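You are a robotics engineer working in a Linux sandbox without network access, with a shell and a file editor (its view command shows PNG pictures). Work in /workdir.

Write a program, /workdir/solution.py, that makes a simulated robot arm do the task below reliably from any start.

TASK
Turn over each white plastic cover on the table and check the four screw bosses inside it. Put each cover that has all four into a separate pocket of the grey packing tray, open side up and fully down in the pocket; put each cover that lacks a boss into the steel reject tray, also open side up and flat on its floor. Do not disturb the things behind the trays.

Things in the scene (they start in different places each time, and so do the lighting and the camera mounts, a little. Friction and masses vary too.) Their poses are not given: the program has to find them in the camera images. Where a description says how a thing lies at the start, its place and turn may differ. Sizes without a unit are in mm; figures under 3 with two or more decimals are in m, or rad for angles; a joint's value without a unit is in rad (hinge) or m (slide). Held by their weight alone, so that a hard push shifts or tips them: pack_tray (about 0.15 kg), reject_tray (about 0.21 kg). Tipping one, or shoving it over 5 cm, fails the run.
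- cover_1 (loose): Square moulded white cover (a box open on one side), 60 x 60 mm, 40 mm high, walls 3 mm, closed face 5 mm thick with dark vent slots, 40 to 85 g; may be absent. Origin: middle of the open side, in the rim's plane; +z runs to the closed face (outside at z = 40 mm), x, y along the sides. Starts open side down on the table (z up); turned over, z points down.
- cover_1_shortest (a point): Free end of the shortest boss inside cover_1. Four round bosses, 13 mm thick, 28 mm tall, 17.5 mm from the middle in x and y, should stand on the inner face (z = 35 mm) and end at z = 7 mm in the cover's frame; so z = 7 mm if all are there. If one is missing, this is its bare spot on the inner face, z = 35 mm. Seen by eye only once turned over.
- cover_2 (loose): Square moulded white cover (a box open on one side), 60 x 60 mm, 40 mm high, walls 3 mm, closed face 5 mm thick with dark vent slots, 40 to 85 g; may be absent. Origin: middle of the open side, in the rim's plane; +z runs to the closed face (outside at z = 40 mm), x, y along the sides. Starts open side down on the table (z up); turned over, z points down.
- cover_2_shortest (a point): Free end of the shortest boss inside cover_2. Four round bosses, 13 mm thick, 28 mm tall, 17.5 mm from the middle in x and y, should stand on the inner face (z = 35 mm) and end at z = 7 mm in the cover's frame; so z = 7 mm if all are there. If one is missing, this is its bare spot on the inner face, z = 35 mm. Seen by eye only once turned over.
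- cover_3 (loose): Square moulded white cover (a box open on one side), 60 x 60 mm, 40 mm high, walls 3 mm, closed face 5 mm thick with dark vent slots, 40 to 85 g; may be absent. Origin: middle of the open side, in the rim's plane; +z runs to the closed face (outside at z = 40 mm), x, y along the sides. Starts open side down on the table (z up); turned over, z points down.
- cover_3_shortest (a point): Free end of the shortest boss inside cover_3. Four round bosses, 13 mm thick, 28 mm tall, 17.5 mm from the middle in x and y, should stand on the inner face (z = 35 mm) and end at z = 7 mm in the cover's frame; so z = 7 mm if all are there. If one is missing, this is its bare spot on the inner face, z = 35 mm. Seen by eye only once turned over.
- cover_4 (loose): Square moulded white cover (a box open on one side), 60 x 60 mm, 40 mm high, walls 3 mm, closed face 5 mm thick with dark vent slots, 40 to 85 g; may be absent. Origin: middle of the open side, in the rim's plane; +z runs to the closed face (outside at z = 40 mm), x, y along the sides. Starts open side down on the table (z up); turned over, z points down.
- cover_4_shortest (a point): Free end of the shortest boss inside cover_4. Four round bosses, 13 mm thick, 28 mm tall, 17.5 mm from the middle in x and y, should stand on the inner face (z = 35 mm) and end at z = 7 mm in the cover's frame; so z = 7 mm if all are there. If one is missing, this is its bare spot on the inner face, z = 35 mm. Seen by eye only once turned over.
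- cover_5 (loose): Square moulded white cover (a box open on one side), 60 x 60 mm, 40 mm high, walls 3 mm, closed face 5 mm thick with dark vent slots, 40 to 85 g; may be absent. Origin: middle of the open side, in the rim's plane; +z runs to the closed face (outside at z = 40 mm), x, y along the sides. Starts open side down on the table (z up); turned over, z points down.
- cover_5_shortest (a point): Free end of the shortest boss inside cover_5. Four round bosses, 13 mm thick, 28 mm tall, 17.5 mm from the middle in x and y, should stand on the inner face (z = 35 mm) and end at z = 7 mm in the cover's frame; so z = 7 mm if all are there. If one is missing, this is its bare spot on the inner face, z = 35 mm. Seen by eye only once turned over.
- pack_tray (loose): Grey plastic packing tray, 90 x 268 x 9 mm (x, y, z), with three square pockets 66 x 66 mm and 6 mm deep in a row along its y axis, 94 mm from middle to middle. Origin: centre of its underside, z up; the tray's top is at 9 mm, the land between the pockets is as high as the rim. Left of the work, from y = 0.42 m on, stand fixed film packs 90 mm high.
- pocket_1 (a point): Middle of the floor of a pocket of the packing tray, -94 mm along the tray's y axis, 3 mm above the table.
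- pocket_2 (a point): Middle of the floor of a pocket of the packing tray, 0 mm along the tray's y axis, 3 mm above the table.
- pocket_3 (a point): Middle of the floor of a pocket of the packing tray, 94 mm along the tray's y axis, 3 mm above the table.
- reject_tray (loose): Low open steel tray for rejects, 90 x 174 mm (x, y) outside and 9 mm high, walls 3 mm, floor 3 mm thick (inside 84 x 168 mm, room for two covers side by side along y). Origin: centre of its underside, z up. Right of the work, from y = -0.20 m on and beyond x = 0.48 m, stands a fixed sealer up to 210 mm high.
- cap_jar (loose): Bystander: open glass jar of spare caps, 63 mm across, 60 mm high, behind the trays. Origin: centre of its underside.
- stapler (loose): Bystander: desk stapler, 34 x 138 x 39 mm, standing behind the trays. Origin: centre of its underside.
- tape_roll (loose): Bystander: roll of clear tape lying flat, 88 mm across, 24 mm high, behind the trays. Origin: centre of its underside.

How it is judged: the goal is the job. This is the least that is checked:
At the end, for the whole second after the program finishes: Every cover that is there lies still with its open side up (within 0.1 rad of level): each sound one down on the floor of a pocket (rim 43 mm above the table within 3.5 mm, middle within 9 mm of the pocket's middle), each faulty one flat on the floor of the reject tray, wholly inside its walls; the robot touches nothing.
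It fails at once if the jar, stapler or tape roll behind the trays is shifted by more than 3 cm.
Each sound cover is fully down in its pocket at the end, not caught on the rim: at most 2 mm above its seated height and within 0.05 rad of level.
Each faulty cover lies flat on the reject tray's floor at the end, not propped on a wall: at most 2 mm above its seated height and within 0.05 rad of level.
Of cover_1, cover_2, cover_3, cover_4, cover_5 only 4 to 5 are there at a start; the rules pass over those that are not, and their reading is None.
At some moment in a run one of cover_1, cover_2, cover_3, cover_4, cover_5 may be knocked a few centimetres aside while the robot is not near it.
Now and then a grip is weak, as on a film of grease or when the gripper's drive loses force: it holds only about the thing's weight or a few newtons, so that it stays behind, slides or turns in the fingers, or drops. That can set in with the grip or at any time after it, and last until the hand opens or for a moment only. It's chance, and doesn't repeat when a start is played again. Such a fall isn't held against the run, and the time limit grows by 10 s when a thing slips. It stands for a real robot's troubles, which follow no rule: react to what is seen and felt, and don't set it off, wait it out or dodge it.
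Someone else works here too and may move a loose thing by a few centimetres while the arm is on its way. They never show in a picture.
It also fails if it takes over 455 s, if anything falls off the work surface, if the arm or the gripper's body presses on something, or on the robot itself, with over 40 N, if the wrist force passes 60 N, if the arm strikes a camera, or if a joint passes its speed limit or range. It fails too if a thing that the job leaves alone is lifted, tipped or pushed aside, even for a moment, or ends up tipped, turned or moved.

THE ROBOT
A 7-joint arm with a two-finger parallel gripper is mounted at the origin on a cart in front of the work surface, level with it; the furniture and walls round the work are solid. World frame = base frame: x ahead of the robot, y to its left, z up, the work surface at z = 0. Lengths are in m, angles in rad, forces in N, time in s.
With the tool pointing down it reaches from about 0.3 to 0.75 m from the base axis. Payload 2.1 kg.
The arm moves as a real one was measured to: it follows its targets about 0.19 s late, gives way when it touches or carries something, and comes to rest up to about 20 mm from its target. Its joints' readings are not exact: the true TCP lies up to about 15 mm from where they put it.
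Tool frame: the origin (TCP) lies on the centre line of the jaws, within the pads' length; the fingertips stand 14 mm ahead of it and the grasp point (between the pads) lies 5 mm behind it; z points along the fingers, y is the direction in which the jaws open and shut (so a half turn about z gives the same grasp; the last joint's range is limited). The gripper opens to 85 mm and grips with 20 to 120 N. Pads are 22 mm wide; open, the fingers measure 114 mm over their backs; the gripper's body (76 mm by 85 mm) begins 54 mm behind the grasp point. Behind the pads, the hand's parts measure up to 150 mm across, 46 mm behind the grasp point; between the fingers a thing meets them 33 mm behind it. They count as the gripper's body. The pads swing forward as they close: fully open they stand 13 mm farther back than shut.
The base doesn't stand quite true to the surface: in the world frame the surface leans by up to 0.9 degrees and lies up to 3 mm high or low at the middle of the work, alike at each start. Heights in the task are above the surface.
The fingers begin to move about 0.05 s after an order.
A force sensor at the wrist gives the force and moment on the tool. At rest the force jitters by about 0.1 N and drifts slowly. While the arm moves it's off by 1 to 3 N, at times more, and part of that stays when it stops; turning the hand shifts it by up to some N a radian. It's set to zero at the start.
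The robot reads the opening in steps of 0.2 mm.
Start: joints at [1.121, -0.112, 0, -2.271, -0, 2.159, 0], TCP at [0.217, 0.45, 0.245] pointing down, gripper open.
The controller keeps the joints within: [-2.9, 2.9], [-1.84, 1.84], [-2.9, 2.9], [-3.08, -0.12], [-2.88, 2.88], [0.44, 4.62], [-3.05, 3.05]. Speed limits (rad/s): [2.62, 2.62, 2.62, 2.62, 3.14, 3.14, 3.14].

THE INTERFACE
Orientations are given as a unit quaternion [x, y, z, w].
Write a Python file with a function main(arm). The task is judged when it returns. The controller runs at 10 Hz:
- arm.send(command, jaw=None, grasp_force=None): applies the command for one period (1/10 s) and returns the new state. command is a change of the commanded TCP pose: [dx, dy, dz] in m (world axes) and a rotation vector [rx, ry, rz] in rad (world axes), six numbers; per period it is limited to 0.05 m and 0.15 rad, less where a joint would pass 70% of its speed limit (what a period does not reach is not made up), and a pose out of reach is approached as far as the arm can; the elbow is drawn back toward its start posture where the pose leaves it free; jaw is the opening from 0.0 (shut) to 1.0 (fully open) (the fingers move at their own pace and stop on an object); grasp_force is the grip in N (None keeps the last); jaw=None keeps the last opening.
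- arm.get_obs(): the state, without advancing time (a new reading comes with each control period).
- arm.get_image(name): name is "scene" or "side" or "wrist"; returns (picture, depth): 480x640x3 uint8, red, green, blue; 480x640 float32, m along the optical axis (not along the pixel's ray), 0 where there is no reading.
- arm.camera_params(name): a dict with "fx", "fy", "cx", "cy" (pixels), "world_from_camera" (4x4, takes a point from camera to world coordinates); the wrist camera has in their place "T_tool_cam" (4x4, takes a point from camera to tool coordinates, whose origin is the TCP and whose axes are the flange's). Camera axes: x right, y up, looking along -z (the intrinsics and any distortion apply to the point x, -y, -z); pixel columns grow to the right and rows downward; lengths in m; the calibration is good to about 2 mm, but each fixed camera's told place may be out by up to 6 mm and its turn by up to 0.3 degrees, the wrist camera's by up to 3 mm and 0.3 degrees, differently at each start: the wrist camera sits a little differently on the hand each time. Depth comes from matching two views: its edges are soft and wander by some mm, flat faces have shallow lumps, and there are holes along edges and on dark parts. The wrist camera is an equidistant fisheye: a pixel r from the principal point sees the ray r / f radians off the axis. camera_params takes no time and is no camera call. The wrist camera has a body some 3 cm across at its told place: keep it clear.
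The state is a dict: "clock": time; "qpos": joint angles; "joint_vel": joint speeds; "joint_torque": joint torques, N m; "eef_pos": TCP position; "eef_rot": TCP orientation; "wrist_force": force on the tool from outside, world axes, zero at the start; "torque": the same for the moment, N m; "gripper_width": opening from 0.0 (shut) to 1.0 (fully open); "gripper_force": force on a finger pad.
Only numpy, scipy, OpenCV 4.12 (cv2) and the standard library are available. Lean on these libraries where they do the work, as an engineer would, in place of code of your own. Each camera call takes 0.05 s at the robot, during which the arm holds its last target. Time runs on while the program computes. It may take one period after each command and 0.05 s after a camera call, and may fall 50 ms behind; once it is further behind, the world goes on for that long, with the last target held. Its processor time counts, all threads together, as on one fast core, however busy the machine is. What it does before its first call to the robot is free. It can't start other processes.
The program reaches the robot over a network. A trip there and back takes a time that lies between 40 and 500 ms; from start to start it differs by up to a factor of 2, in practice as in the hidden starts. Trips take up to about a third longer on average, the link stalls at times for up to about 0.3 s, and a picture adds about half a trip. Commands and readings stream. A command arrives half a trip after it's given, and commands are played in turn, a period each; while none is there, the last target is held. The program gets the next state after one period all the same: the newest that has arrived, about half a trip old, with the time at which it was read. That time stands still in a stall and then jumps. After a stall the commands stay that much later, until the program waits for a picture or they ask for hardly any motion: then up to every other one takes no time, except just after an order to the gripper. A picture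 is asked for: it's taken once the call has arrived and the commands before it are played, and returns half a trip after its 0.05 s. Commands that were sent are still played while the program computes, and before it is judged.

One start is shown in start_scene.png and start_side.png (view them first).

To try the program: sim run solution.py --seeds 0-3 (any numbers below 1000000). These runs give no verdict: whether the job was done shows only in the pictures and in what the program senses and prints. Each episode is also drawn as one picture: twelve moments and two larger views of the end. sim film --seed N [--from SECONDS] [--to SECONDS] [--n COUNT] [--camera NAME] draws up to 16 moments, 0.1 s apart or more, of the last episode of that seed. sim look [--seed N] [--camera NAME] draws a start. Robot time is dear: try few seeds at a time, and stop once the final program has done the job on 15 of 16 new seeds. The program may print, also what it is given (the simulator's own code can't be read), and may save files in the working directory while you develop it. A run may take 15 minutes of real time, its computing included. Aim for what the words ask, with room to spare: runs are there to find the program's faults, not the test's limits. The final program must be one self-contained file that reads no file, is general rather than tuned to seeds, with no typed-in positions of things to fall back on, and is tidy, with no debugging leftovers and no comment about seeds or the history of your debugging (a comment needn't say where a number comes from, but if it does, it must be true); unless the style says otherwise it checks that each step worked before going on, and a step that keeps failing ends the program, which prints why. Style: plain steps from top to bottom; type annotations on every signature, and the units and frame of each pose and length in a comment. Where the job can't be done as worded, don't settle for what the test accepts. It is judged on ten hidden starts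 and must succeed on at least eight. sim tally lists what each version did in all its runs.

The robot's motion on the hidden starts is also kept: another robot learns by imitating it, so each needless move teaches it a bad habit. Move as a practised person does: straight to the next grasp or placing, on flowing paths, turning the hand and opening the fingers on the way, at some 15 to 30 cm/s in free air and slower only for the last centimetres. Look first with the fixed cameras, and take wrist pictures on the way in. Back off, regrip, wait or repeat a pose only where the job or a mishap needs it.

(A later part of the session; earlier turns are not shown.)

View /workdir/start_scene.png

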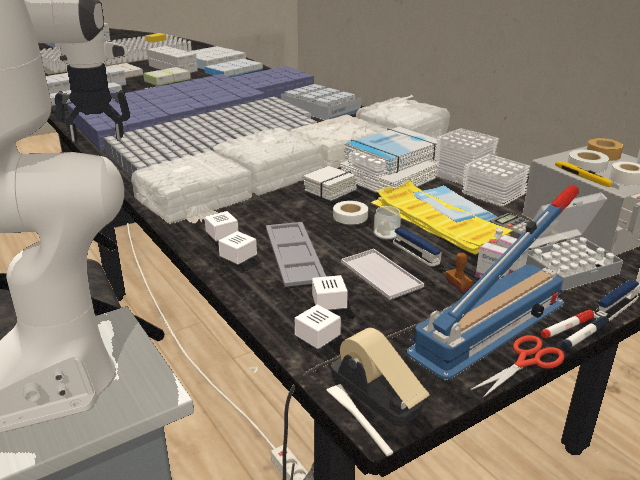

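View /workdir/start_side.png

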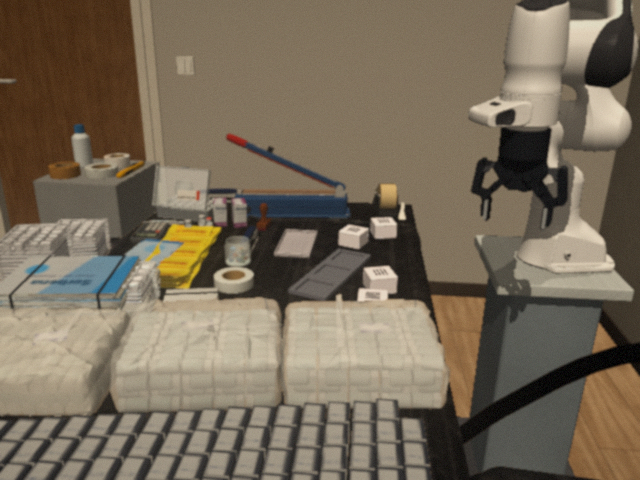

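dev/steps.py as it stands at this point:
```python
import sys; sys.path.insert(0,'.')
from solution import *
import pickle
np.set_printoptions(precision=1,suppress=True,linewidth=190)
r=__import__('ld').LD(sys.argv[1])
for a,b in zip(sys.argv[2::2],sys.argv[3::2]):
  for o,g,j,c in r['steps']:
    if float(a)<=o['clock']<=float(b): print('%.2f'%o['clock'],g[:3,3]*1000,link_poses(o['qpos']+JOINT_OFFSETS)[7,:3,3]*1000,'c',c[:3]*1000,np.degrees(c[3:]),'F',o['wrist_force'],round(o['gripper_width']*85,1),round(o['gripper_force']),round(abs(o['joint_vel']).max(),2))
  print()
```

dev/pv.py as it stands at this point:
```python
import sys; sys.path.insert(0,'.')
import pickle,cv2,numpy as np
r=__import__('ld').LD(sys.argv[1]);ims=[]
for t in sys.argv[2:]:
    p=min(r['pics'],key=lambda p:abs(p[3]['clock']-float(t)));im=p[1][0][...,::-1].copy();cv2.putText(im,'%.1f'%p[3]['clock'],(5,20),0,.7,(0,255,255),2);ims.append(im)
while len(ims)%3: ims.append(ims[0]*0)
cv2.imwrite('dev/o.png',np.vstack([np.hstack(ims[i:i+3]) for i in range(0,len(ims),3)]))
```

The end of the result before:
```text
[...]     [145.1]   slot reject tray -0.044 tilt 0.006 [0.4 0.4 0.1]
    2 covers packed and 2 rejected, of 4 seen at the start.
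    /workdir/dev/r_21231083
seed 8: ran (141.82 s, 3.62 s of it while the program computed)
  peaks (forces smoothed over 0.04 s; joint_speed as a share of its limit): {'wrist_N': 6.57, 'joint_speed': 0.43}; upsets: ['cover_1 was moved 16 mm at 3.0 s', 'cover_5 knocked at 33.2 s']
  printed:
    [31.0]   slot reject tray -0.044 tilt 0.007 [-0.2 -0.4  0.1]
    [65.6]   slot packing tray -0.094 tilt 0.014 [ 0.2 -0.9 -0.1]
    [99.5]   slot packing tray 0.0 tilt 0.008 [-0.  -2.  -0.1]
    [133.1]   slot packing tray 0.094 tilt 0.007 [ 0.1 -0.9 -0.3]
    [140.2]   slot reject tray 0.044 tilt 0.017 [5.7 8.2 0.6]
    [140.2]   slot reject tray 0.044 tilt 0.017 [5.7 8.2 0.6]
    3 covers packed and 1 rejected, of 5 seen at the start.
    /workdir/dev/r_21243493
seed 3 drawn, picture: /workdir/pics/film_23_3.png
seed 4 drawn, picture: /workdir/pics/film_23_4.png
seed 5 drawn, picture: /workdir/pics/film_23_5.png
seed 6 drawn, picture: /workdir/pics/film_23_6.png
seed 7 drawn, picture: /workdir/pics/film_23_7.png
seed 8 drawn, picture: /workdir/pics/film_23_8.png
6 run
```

```bash
cd /workdir; awk '/^seed 3/,/^seed 4/' dev/out1.txt | grep -E 'first|survey'| cut -c1-260; awk '/^seed 8:/,0' dev/out1.txt | grep -E 'first|survey|\[1[34]'| cut -c1-260; awk '/^seed 4/,/^seed 5/' dev/out1.txt | grep -B4 -A3 bumped; grep -B4 -A12 slipped dev/out1.txt | cut -c1-220; python3 dev/steps.py dev/r_21041648 72.5 75.5 | cut -c1-170; python3 dev/pv.py dev/r_21051195 0.3 124.3 127;cp dev/o.png dev/o1.png;  python3 dev/pv.py dev/r_21243493 0.3 133.6 140.2; python3 -c "
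import cv2,numpy as np
cv2.imwrite('dev/o.png',np.vstack([cv2.imread('dev/o1.png'),cv2.imread('dev/o.png')]))"
```

View /workdir/dev/o.png

```text
    [0.4] first [array([ 429., -125.]), array([424.,  96.]), array([453., -13.]), array([458., 200.]), array([435., 374.])] [608.6 268.5] [626.7 -22.2]
    [30.8] survey [('down', array([ 418., -101.,   20.])), ('down', array([423.,  96.,  20.])), ('down', array([452., -13.,  20.])), ('down', array([434., 374.,  20.]))] set() {0.044}
    [61.3] survey [('down', array([ 419., -103.,   20.])), ('down', array([423.,  95.,  20.])), ('down', array([417., 393.,  20.]))] {-0.094} {0.044}
    [93.1] survey [('down', array([ 418., -102.,   20.])), ('down', array([414., 392.,  20.]))] {-0.094, 0.0} {0.044}
    [124.3] survey [('down', array([414., 392.,  20.]))] {-0.094, 0.0, 0.094} {0.044}
    [129.8] survey [('down', array([414., 392.,  20.]))] {-0.094, 0.0, 0.094} {0.044}
    [135.0] survey [('down', array([416., 393.,  20.]))] {-0.094, 0.0, 0.094} {0.044}
    [139.6] survey [('down', array([418., 394.,  20.]))] {-0.094, 0.0, 0.094} {0.044}
    [144.4] survey [('down', array([417., 393.,  20.]))] {-0.094, 0.0, 0.094} {0.044}
    [149.0] survey [('down', array([418., 393.,  20.]))] {-0.094, 0.0, 0.094} {0.044}
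    [157.3] survey [] {-0.094, 0.0, 0.094} {0.044}
    [0.4] first [array([380., 194.]), array([545.,  23.]), array([499., 207.]), array([413., 337.]), array([431., 387.])] [626.5 249.9] [671.  -31.1]
    [14.4]   jaws 73.0 0 err [ 0.2 -0.9  0.8  0.  -0.  -0.2] st [0.4 0.2 0. ]
    [35.1] survey [('down', array([499., 205.,  20.])), ('down', array([389., 206.,  20.])), ('down', array([545.,  24.,  20.])), ('up', array([675.,  -1.,  20.]))] set() {-0.044}
    [69.5] survey [('down', array([546.,  21.,  20.])), ('down', array([500., 207.,  20.])), ('up', array([675.,  -1.,  20.]))] {-0.094} set()
    [103.4] survey [('down', array([546.,  23.,  20.])), ('up', array([675.,  -1.,  20.]))] {-0.094, 0.0} set()
    [131.2]   jaws 69.4 0 err [ 0.3  0.3  0.9  0.3  0.2 -0. ] st [0.4 0.3 0.1]
    [133.1]  look [609. 338.  87.  98.  35.  -0.] err [ 0.5  1.8 -0.6 -0.3 -0.1  0.3] v 0.001
    [133.1]   slot packing tray 0.094 tilt 0.007 [ 0.1 -0.9 -0.3]
    [136.8]  look [497. 114. 302.  90.  12.   0.] err [-2.  -1.2  3.  -0.1  0.1 -0.2] v 0.03
    [137.3] survey [('down', array([674.,  -1.,  20.]))] {-0.094, 0.0, 0.094} set()
    [140.2]  look [671. -34.  84.  88. -27.   0.] err [-1.6  1.7 -1.4  0.1  0.1  0. ] v 0.049
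    [140.2]   align [ 3.3 -5.4  2.4] off [-0.9 -1.8] tilt 0.017
    [140.2]   sound False
    [140.2]   slot reject tray 0.044 tilt 0.017 [5.7 8.2 0.6]
    [140.2]   slot reject tray 0.044 tilt 0.017 [5.7 8.2 0.6]
    [72.6]  look [507.  89.  73.  96. -55.   0.] err [ 0.4  1.6 -0.4  0.2  0.1  0.2] v 0.058
    [72.6]   align [-0.1  1.5 -0. ] off [-8.9 -3.8] tilt 0.011
    [72.6]   sound False
    [74.8]   jaws 59.3 24 err [-3.2  0.8  0.7 -0.1  0.5 -0. ] st [0. 0. 0.]
    75 s: the hand bumped into something.
    [78.4] survey [('down', array([436.,  -2.,  20.])), ('down', array([501., -82.,  20.]))] {0.0, -0.094} set()
    [80.6]  look [620.  45.  83.  86.  34.   0.] err [ 0.1 -0.3 -2.4  0.6  0.1 -0.1] v 0.004
    [80.6]   held [ 0.9 -1.4  3.3  0.1 -0.3  0.4]
--
    [131.4]  look [ 530.   23.   71. -121.  -55.    1.] err [ 0.1 -2.1 -1.7  0.1 -0.4 -0.1] v 0.059
    [131.4]   align [-0.8 -1.8  0.1] off [-7.8  6.8] tilt 0.005
    [131.4]   sound False
    [133.8]   jaws 59.3 26 err [ 1.5 -1.7 -2.3 -0.2  0.1 -0. ] st [ 0. -0. -0.]
    134 s: the hand bumped into something.
    [137.1] survey [] {0.0, 0.094, -0.094} {0.044}
    [139.8]  look [ 660. -127.   84.  -95.   34.   -0.] err [-0.5  0.4 -2.1 -0.5 -0.1  0.1] v 0.015
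    [139.8]   held [ 0.4 -1.2  2.4 -0.4  0.5  0.3]
    [19.2]  look [455. 330.  86. -48. -45.  -0.] err [ 0.9 -0.8 -0.9  0.1 -0.1 -0.6] v 0.004
    [19.2]   align [ 4.   1.5 -0.1] off [-7.  2.] tilt 0.011
    [19.2]   sound False
    [21.8]   jaws 59.1 55 err [-0.2 -0.1  1.4  0.1 -0.  -0.3] st [ 0.  0. -0.]
    23 s: the cover slipped out of the fingers.
    [25.3] survey [('down', array([504., -22.,  20.])), ('down', array([374., 201.,  20.])), ('side', array([499., 292.,  30.])), ('down', array([496., 151.,  20.]))] set() set()
    [28.0]  look [466. 185.  79. -52. -35.  -0.] err [-3.8 -0.1 -2.4 -0.5  0.3 -0.1] v 0.001
    [28.0]   align [-2.  -1.4 -0.1] off [-5.1  3.5] tilt 0.003
    [30.7]   jaws 58.9 56 err [ 1.  -1.1  1.3  0.  -0.1 -0.2] st [ 0.  0. -0.]
    [34.6]  look [570. 105.  86. -48.  55.   1.] err [ 0.4  0.2 -1.3  0.  -0.4 -0.2] v 0.004
    [34.6]   held [ 0.8 -0.   0.2  0.2  0.5  0.3]
    [37.2]   jaws 73.0 0 err [ 0.4 -0.3  0.4 -0.1 -0.3  0. ] st [ 0.3 -0.1 -0. ]
    [41.4]  look [525. 156.  75. -48. -55.  -0.] err [ 1.5 -1.2 -0.8  0.1 -0.3 -0.6] v 0.013
    [41.4]   align [ 4.8  0.2 -0.2] off [-9.9  3.3] tilt 0.006
    [41.4]   sound True
    [44.2]   jaws 58.9 58 err [ 1.4 -1.   2.2  0.1 -0.3 -0.4] st [ 0. -0. -0.]
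    [48.0]  look [699. 155.  83. -70.  35.  -0.] err [-1.3 -4.6  0.3  0.2  0.   0.2] v 0.001
--
    [112.0]  look [483.  46.  72. -67. -55.   1.] err [ 2.  -0.9 -0.3 -0.  -0.4 -0.3] v 0.021
    [112.0]   align [ 0.3  6.1 -0.3] off [-3.7 -0.3] tilt 0.007
    [112.0]   sound True
    [114.9]   jaws 58.7 59 err [ 2.1 -0.8  2.3 -0.  -0.4 -0.1] st [ 0. -0. -0.]
    116 s: the cover slipped out of the fingers.
    [118.8] survey [('side', array([522.,   5.,  30.])), ('down', array([489., 150.,  20.]))] {0.0} {0.044, -0.044}
    [121.5]  look [501.  53.  80. -73. -45.  -1.] err [-6.2 -2.7 -3.1 -0.5  0.4 -0.3] v 0.001
    [121.5]   align [-1.3 -6.4 -0.2] off [-2.4  6.2] tilt 0.007
    [121.5]   sound True
    [124.2]   jaws 59.1 55 err [ 0.3 -1.3  1.1 -0.  -0.1 -0.3] st [ 0. -0. -0.]
    [128.1]  look [647. 114.  83. -90.  45.  -0.] err [-0.5 -2.4 -1.7 -0.3 -0.   0.4] v 0.001
    [128.1]   held [-0.2 -1.9 -0.3 -0.2  0.5  0.5]
    [128.1]   align [ 1.7 -5.5  0. ] off [-4.1 11.7] tilt 0.0
    [132.7]   jaws 73.0 0 err [ 0.4 -1.   0.9 -0.4 -0.1  0.1] st [ 0.4 -0.1 -0.1]
    [134.8]  look [620. 152.  85. -90.  46.   0.] err [ 1.8  0.5  0.4  0.2 -0.1 -0. ] v 0.001
    [134.8]   slot packing tray -0.094 tilt 0.006 [ 0.5  1.6 -0.1]
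    [135.5] survey [('down', array([491., 150.,  20.]))] {0.0, -0.094} {0.044, -0.044}
--
    [82.8]  look [440. 124.  68. 131. -55.   1.] err [-2.5  0.5 -3.4  0.1  0.4 -0.1] v 0.045
    [82.8]   align [ 2.3 -2.5  0.1] off [-7.   3.8] tilt 0.018
    [82.8]   sound False
    [85.7]   jaws 58.9 56 err [-1.6  1.   1.2  0.1  0.2 -0.1] st [0. 0. 0.]
    87 s: the cover slipped out of the fingers.
    [88.1]   jaws 79.8 0 err [-0.8  1.   0.8  0.5  0.2  0. ] st [0. 0. 0.]
    [90.5] survey [('down', array([456.,  -3.,  20.])), ('side', array([403., 174.,  30.]))] {0.0, -0.094} set()
    [93.1]  look [447. -44.  81.  80. -36.   1.] err [-1.2  2.6 -0.3  0.4  0.1  1. ] v 0.016
    [93.1]   align [-0.3  1.2  0. ] off [-6.6  2.6] tilt 0.001
    [95.8]   jaws 58.9 55 err [ 0.6  1.5  1.3  0.1  0.1 -0. ] st [0. 0. 0.]
    [99.6]  look [461.  14.  89.  77.  55.  -0.] err [ 0.4 -1.5 -2.4  0.1 -0.  -0.2] v 0.028
    [99.6]   held [-1.6  0.4 -0.9 -0.1  0.2  0.2]
    [102.2]   jaws 72.8 0 err [ 0.4 -0.6  0.6  0.1 -0.1 -0.1] st [0.2 0.2 0. ]
    [106.8]  look [447. -51.  71.  78. -55.   0.] err [ 0.4  0.9 -2.4  0.2  0.1  0.2] v 0.036
    [106.8]   align [-0.4 -3.7 -0.1] off [-6.3  6.3] tilt 0.001
    [106.8]   sound False
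    [109.5]   jaws 58.9 59 err [-1.3  1.5  2.2  0.2  0.  -0.1] st [0. 0. 0.]
72.62 [516.3  89.7  74.4] [516.7  91.2  74.1] c [-2.1  0.6 -0.6] [-0.   0.  -0.1] F [ 1.1 -0.5 -1.2] 80.0 0 0.05
72.81 [516.3  90.4  74. ] [516.9  90.9  74.3] c [-1.4  3.3 -2.3] [ 0.8 -1.1 -0.3] F [ 0.8 -0.5 -1.2] 80.0 0 0.01
72.94 [515.9  93.   72.3] [516.9  91.2  74.3] c [-0.3  5.8 -3.8] [ 0.6 -0.9 -0.1] F [ 1.2 -0.7 -1.3] 80.0 0 0.01
73.04 [515.2  98.4  68.8] [517.   91.4  74.3] c [-0.9  7.9 -5. ] [ 0.  -0.2  0. ] F [ 1.  -0.8 -1.3] 80.0 0 0.04
73.15 [514.2 106.   63.7] [517.3  91.9  74.1] c [-0.8  9.7 -5.7] [-0.1 -0.2  0.2] F [ 1.4 -0.7 -1.1] 80.0 0 0.1
73.23 [513.2 114.3  58.2] [516.3  93.   73. ] c [-0.7  9.  -5.3] [-0.2 -0.1  0.2] F [ 1.6 -0.5 -1.3] 80.0 0 0.15
73.34 [512.3 121.9  53. ] [514.3  96.4  70.4] c [-0.7  6.7 -4.7] [ 0. -0.  0.] F [ 0.8 -0.6 -1.7] 80.0 0 0.16
73.43 [511.6 128.6  48.3] [512.9 102.   66.9] c [-0.7  6.3 -4.4] [-0.  0.  0.] F [ 0.9 -2.  -1.7] 80.0 0 0.21
73.55 [511.  135.   43.9] [511.2 112.3  61.1] c [-0.6  5.6 -3.9] [-0.  0.  0.] F [ 0.8 -0.6 -0.9] 80.0 0 0.24
73.61 [510.4 140.6  40. ] [510.5 118.   58. ] c [-0.4  4.1 -2.8] [-0.  0.  0.] F [ 1.3 -0.3 -2.1] 80.0 0 0.23
73.73 [510.  144.7  37.2] [509.  128.8  51.7] c [-0.4  0.9 -1.4] [ 0.2  0.  -0.2] F [ 0.7  0.1 -1.8] 80.0 0 0.18
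73.85 [509.8 147.   35.5] [508.  136.3  46.5] c [-0.4 -1.2 -0.3] [ 0.1  0.2 -0.1] F [ 1.  -0.2 -1.8] 80.0 0 0.15
73.94 [509.7 147.9  34.9] [507.4 141.   42.8] c [-0.5 -0.4  0. ] [-0.5  0.3  0.4] F [ 0.2 -0.  -1.1] 80.0 0 0.12
74.05 [509.7 148.1  34.8] [506.8 145.4  39.3] c [-0.4 -0.4  0.1] [-0.4  0.4  0.3] F [ 1.1 -0.4 -1.7] 80.0 0 0.08
74.09 [509.7 148.1  34.8] [506.6 146.6  38.3] c [0.1 0.1 0.2] [-0.1  0.4 -0.3] F [ 1.  -0.4 -1.3] 80.0 0 0.06
74.22 [509.7 148.1  34.8] [505.7 148.   36. ] c [0.1 0.1 0.2] [-0.1  0.4 -0.2] F [ 0.8 -0.5 -1.3] 80.0 0 0.02
74.33 [509.7 148.1  34.8] [505.7 147.9  35.6] c [ 0.  0. -0.] [-0. -0.  0.] F [ 0.6 -0.5 -1.2] 80.0 0 0.01
74.42 [509.7 148.1  34.8] [505.7 147.8  35.5] c [ 0.  0. -0.] [-0. -0.  0.] F [ 0.7 -0.7 -1.3] 80.0 0 0.01
74.55 [509.7 148.1  34.8] [505.9 148.   35.4] c [ 0.  0. -0.] [-0. -0.  0.] F [ 0.7 -0.7 -1.5] 80.0 0 0.01
74.65 [509.7 148.1  34.8] [506.  148.3  35.4] c [ 0.  0. -0.] [-0. -0.  0.] F [ 0.9 -0.5 -1.5] 79.4 0 0.02
74.75 [509.7 148.1  34.8] [506.3 148.7  35.4] c [ 0.  0. -0.] [-0. -0.  0.] F [ 0.8 -0.2 -1.3] 66.3 0 0.03
74.80 [509.7 148.1  34.8] [506.4 148.9  35.5] c [ 0.  0. -0.] [-0. -0.  0.] F [ 0.2 -8.6 12.6] 59.3 24 0.16
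74.80 [509.7 148.1  34.8] [506.4 148.9  35.5] c [ 0.  0. -0.] [-0. -0.  0.] F [ 0.2 -8.6 12.6] 59.3 24 0.16
75.03 [509.7 148.1  34.8] [507.3 148.9  35.9] c [-0.2 -0.3  2.3] [-0.2 -0.1  0. ] F [ 0.7 -0.3 -2.2] 58.9 58 0.03
75.10 [509.7 148.1  35.6] [507.6 148.9  36. ] c [-0.2 -0.3  2.3] [-0.2 -0.1  0. ] F [ 1.  -0.8 -1.9] 58.9 58 0.03
75.22 [509.7 148.1  36.3] [507.7 148.9  36. ] c [-2.   0.   7.2] [1.  0.4 0.3] F [ 0.7 -0.7 -2. ] 58.9 58 0.01
75.33 [509.7 148.1  39.5] [507.7 148.9  36. ] c [-1.2  0.1  8.6] [0.6 0.3 0.2] F [ 0.9 -0.6 -2.1] 58.9 58 0.02
75.46 [509.7 148.1  46.5] [507.8 148.9  36. ] c [-0.1 -0.1 10.4] [-0.2 -0.  -0. ] F [ 0.7 -0.7 -2.2] 58.9 58 0.03
```

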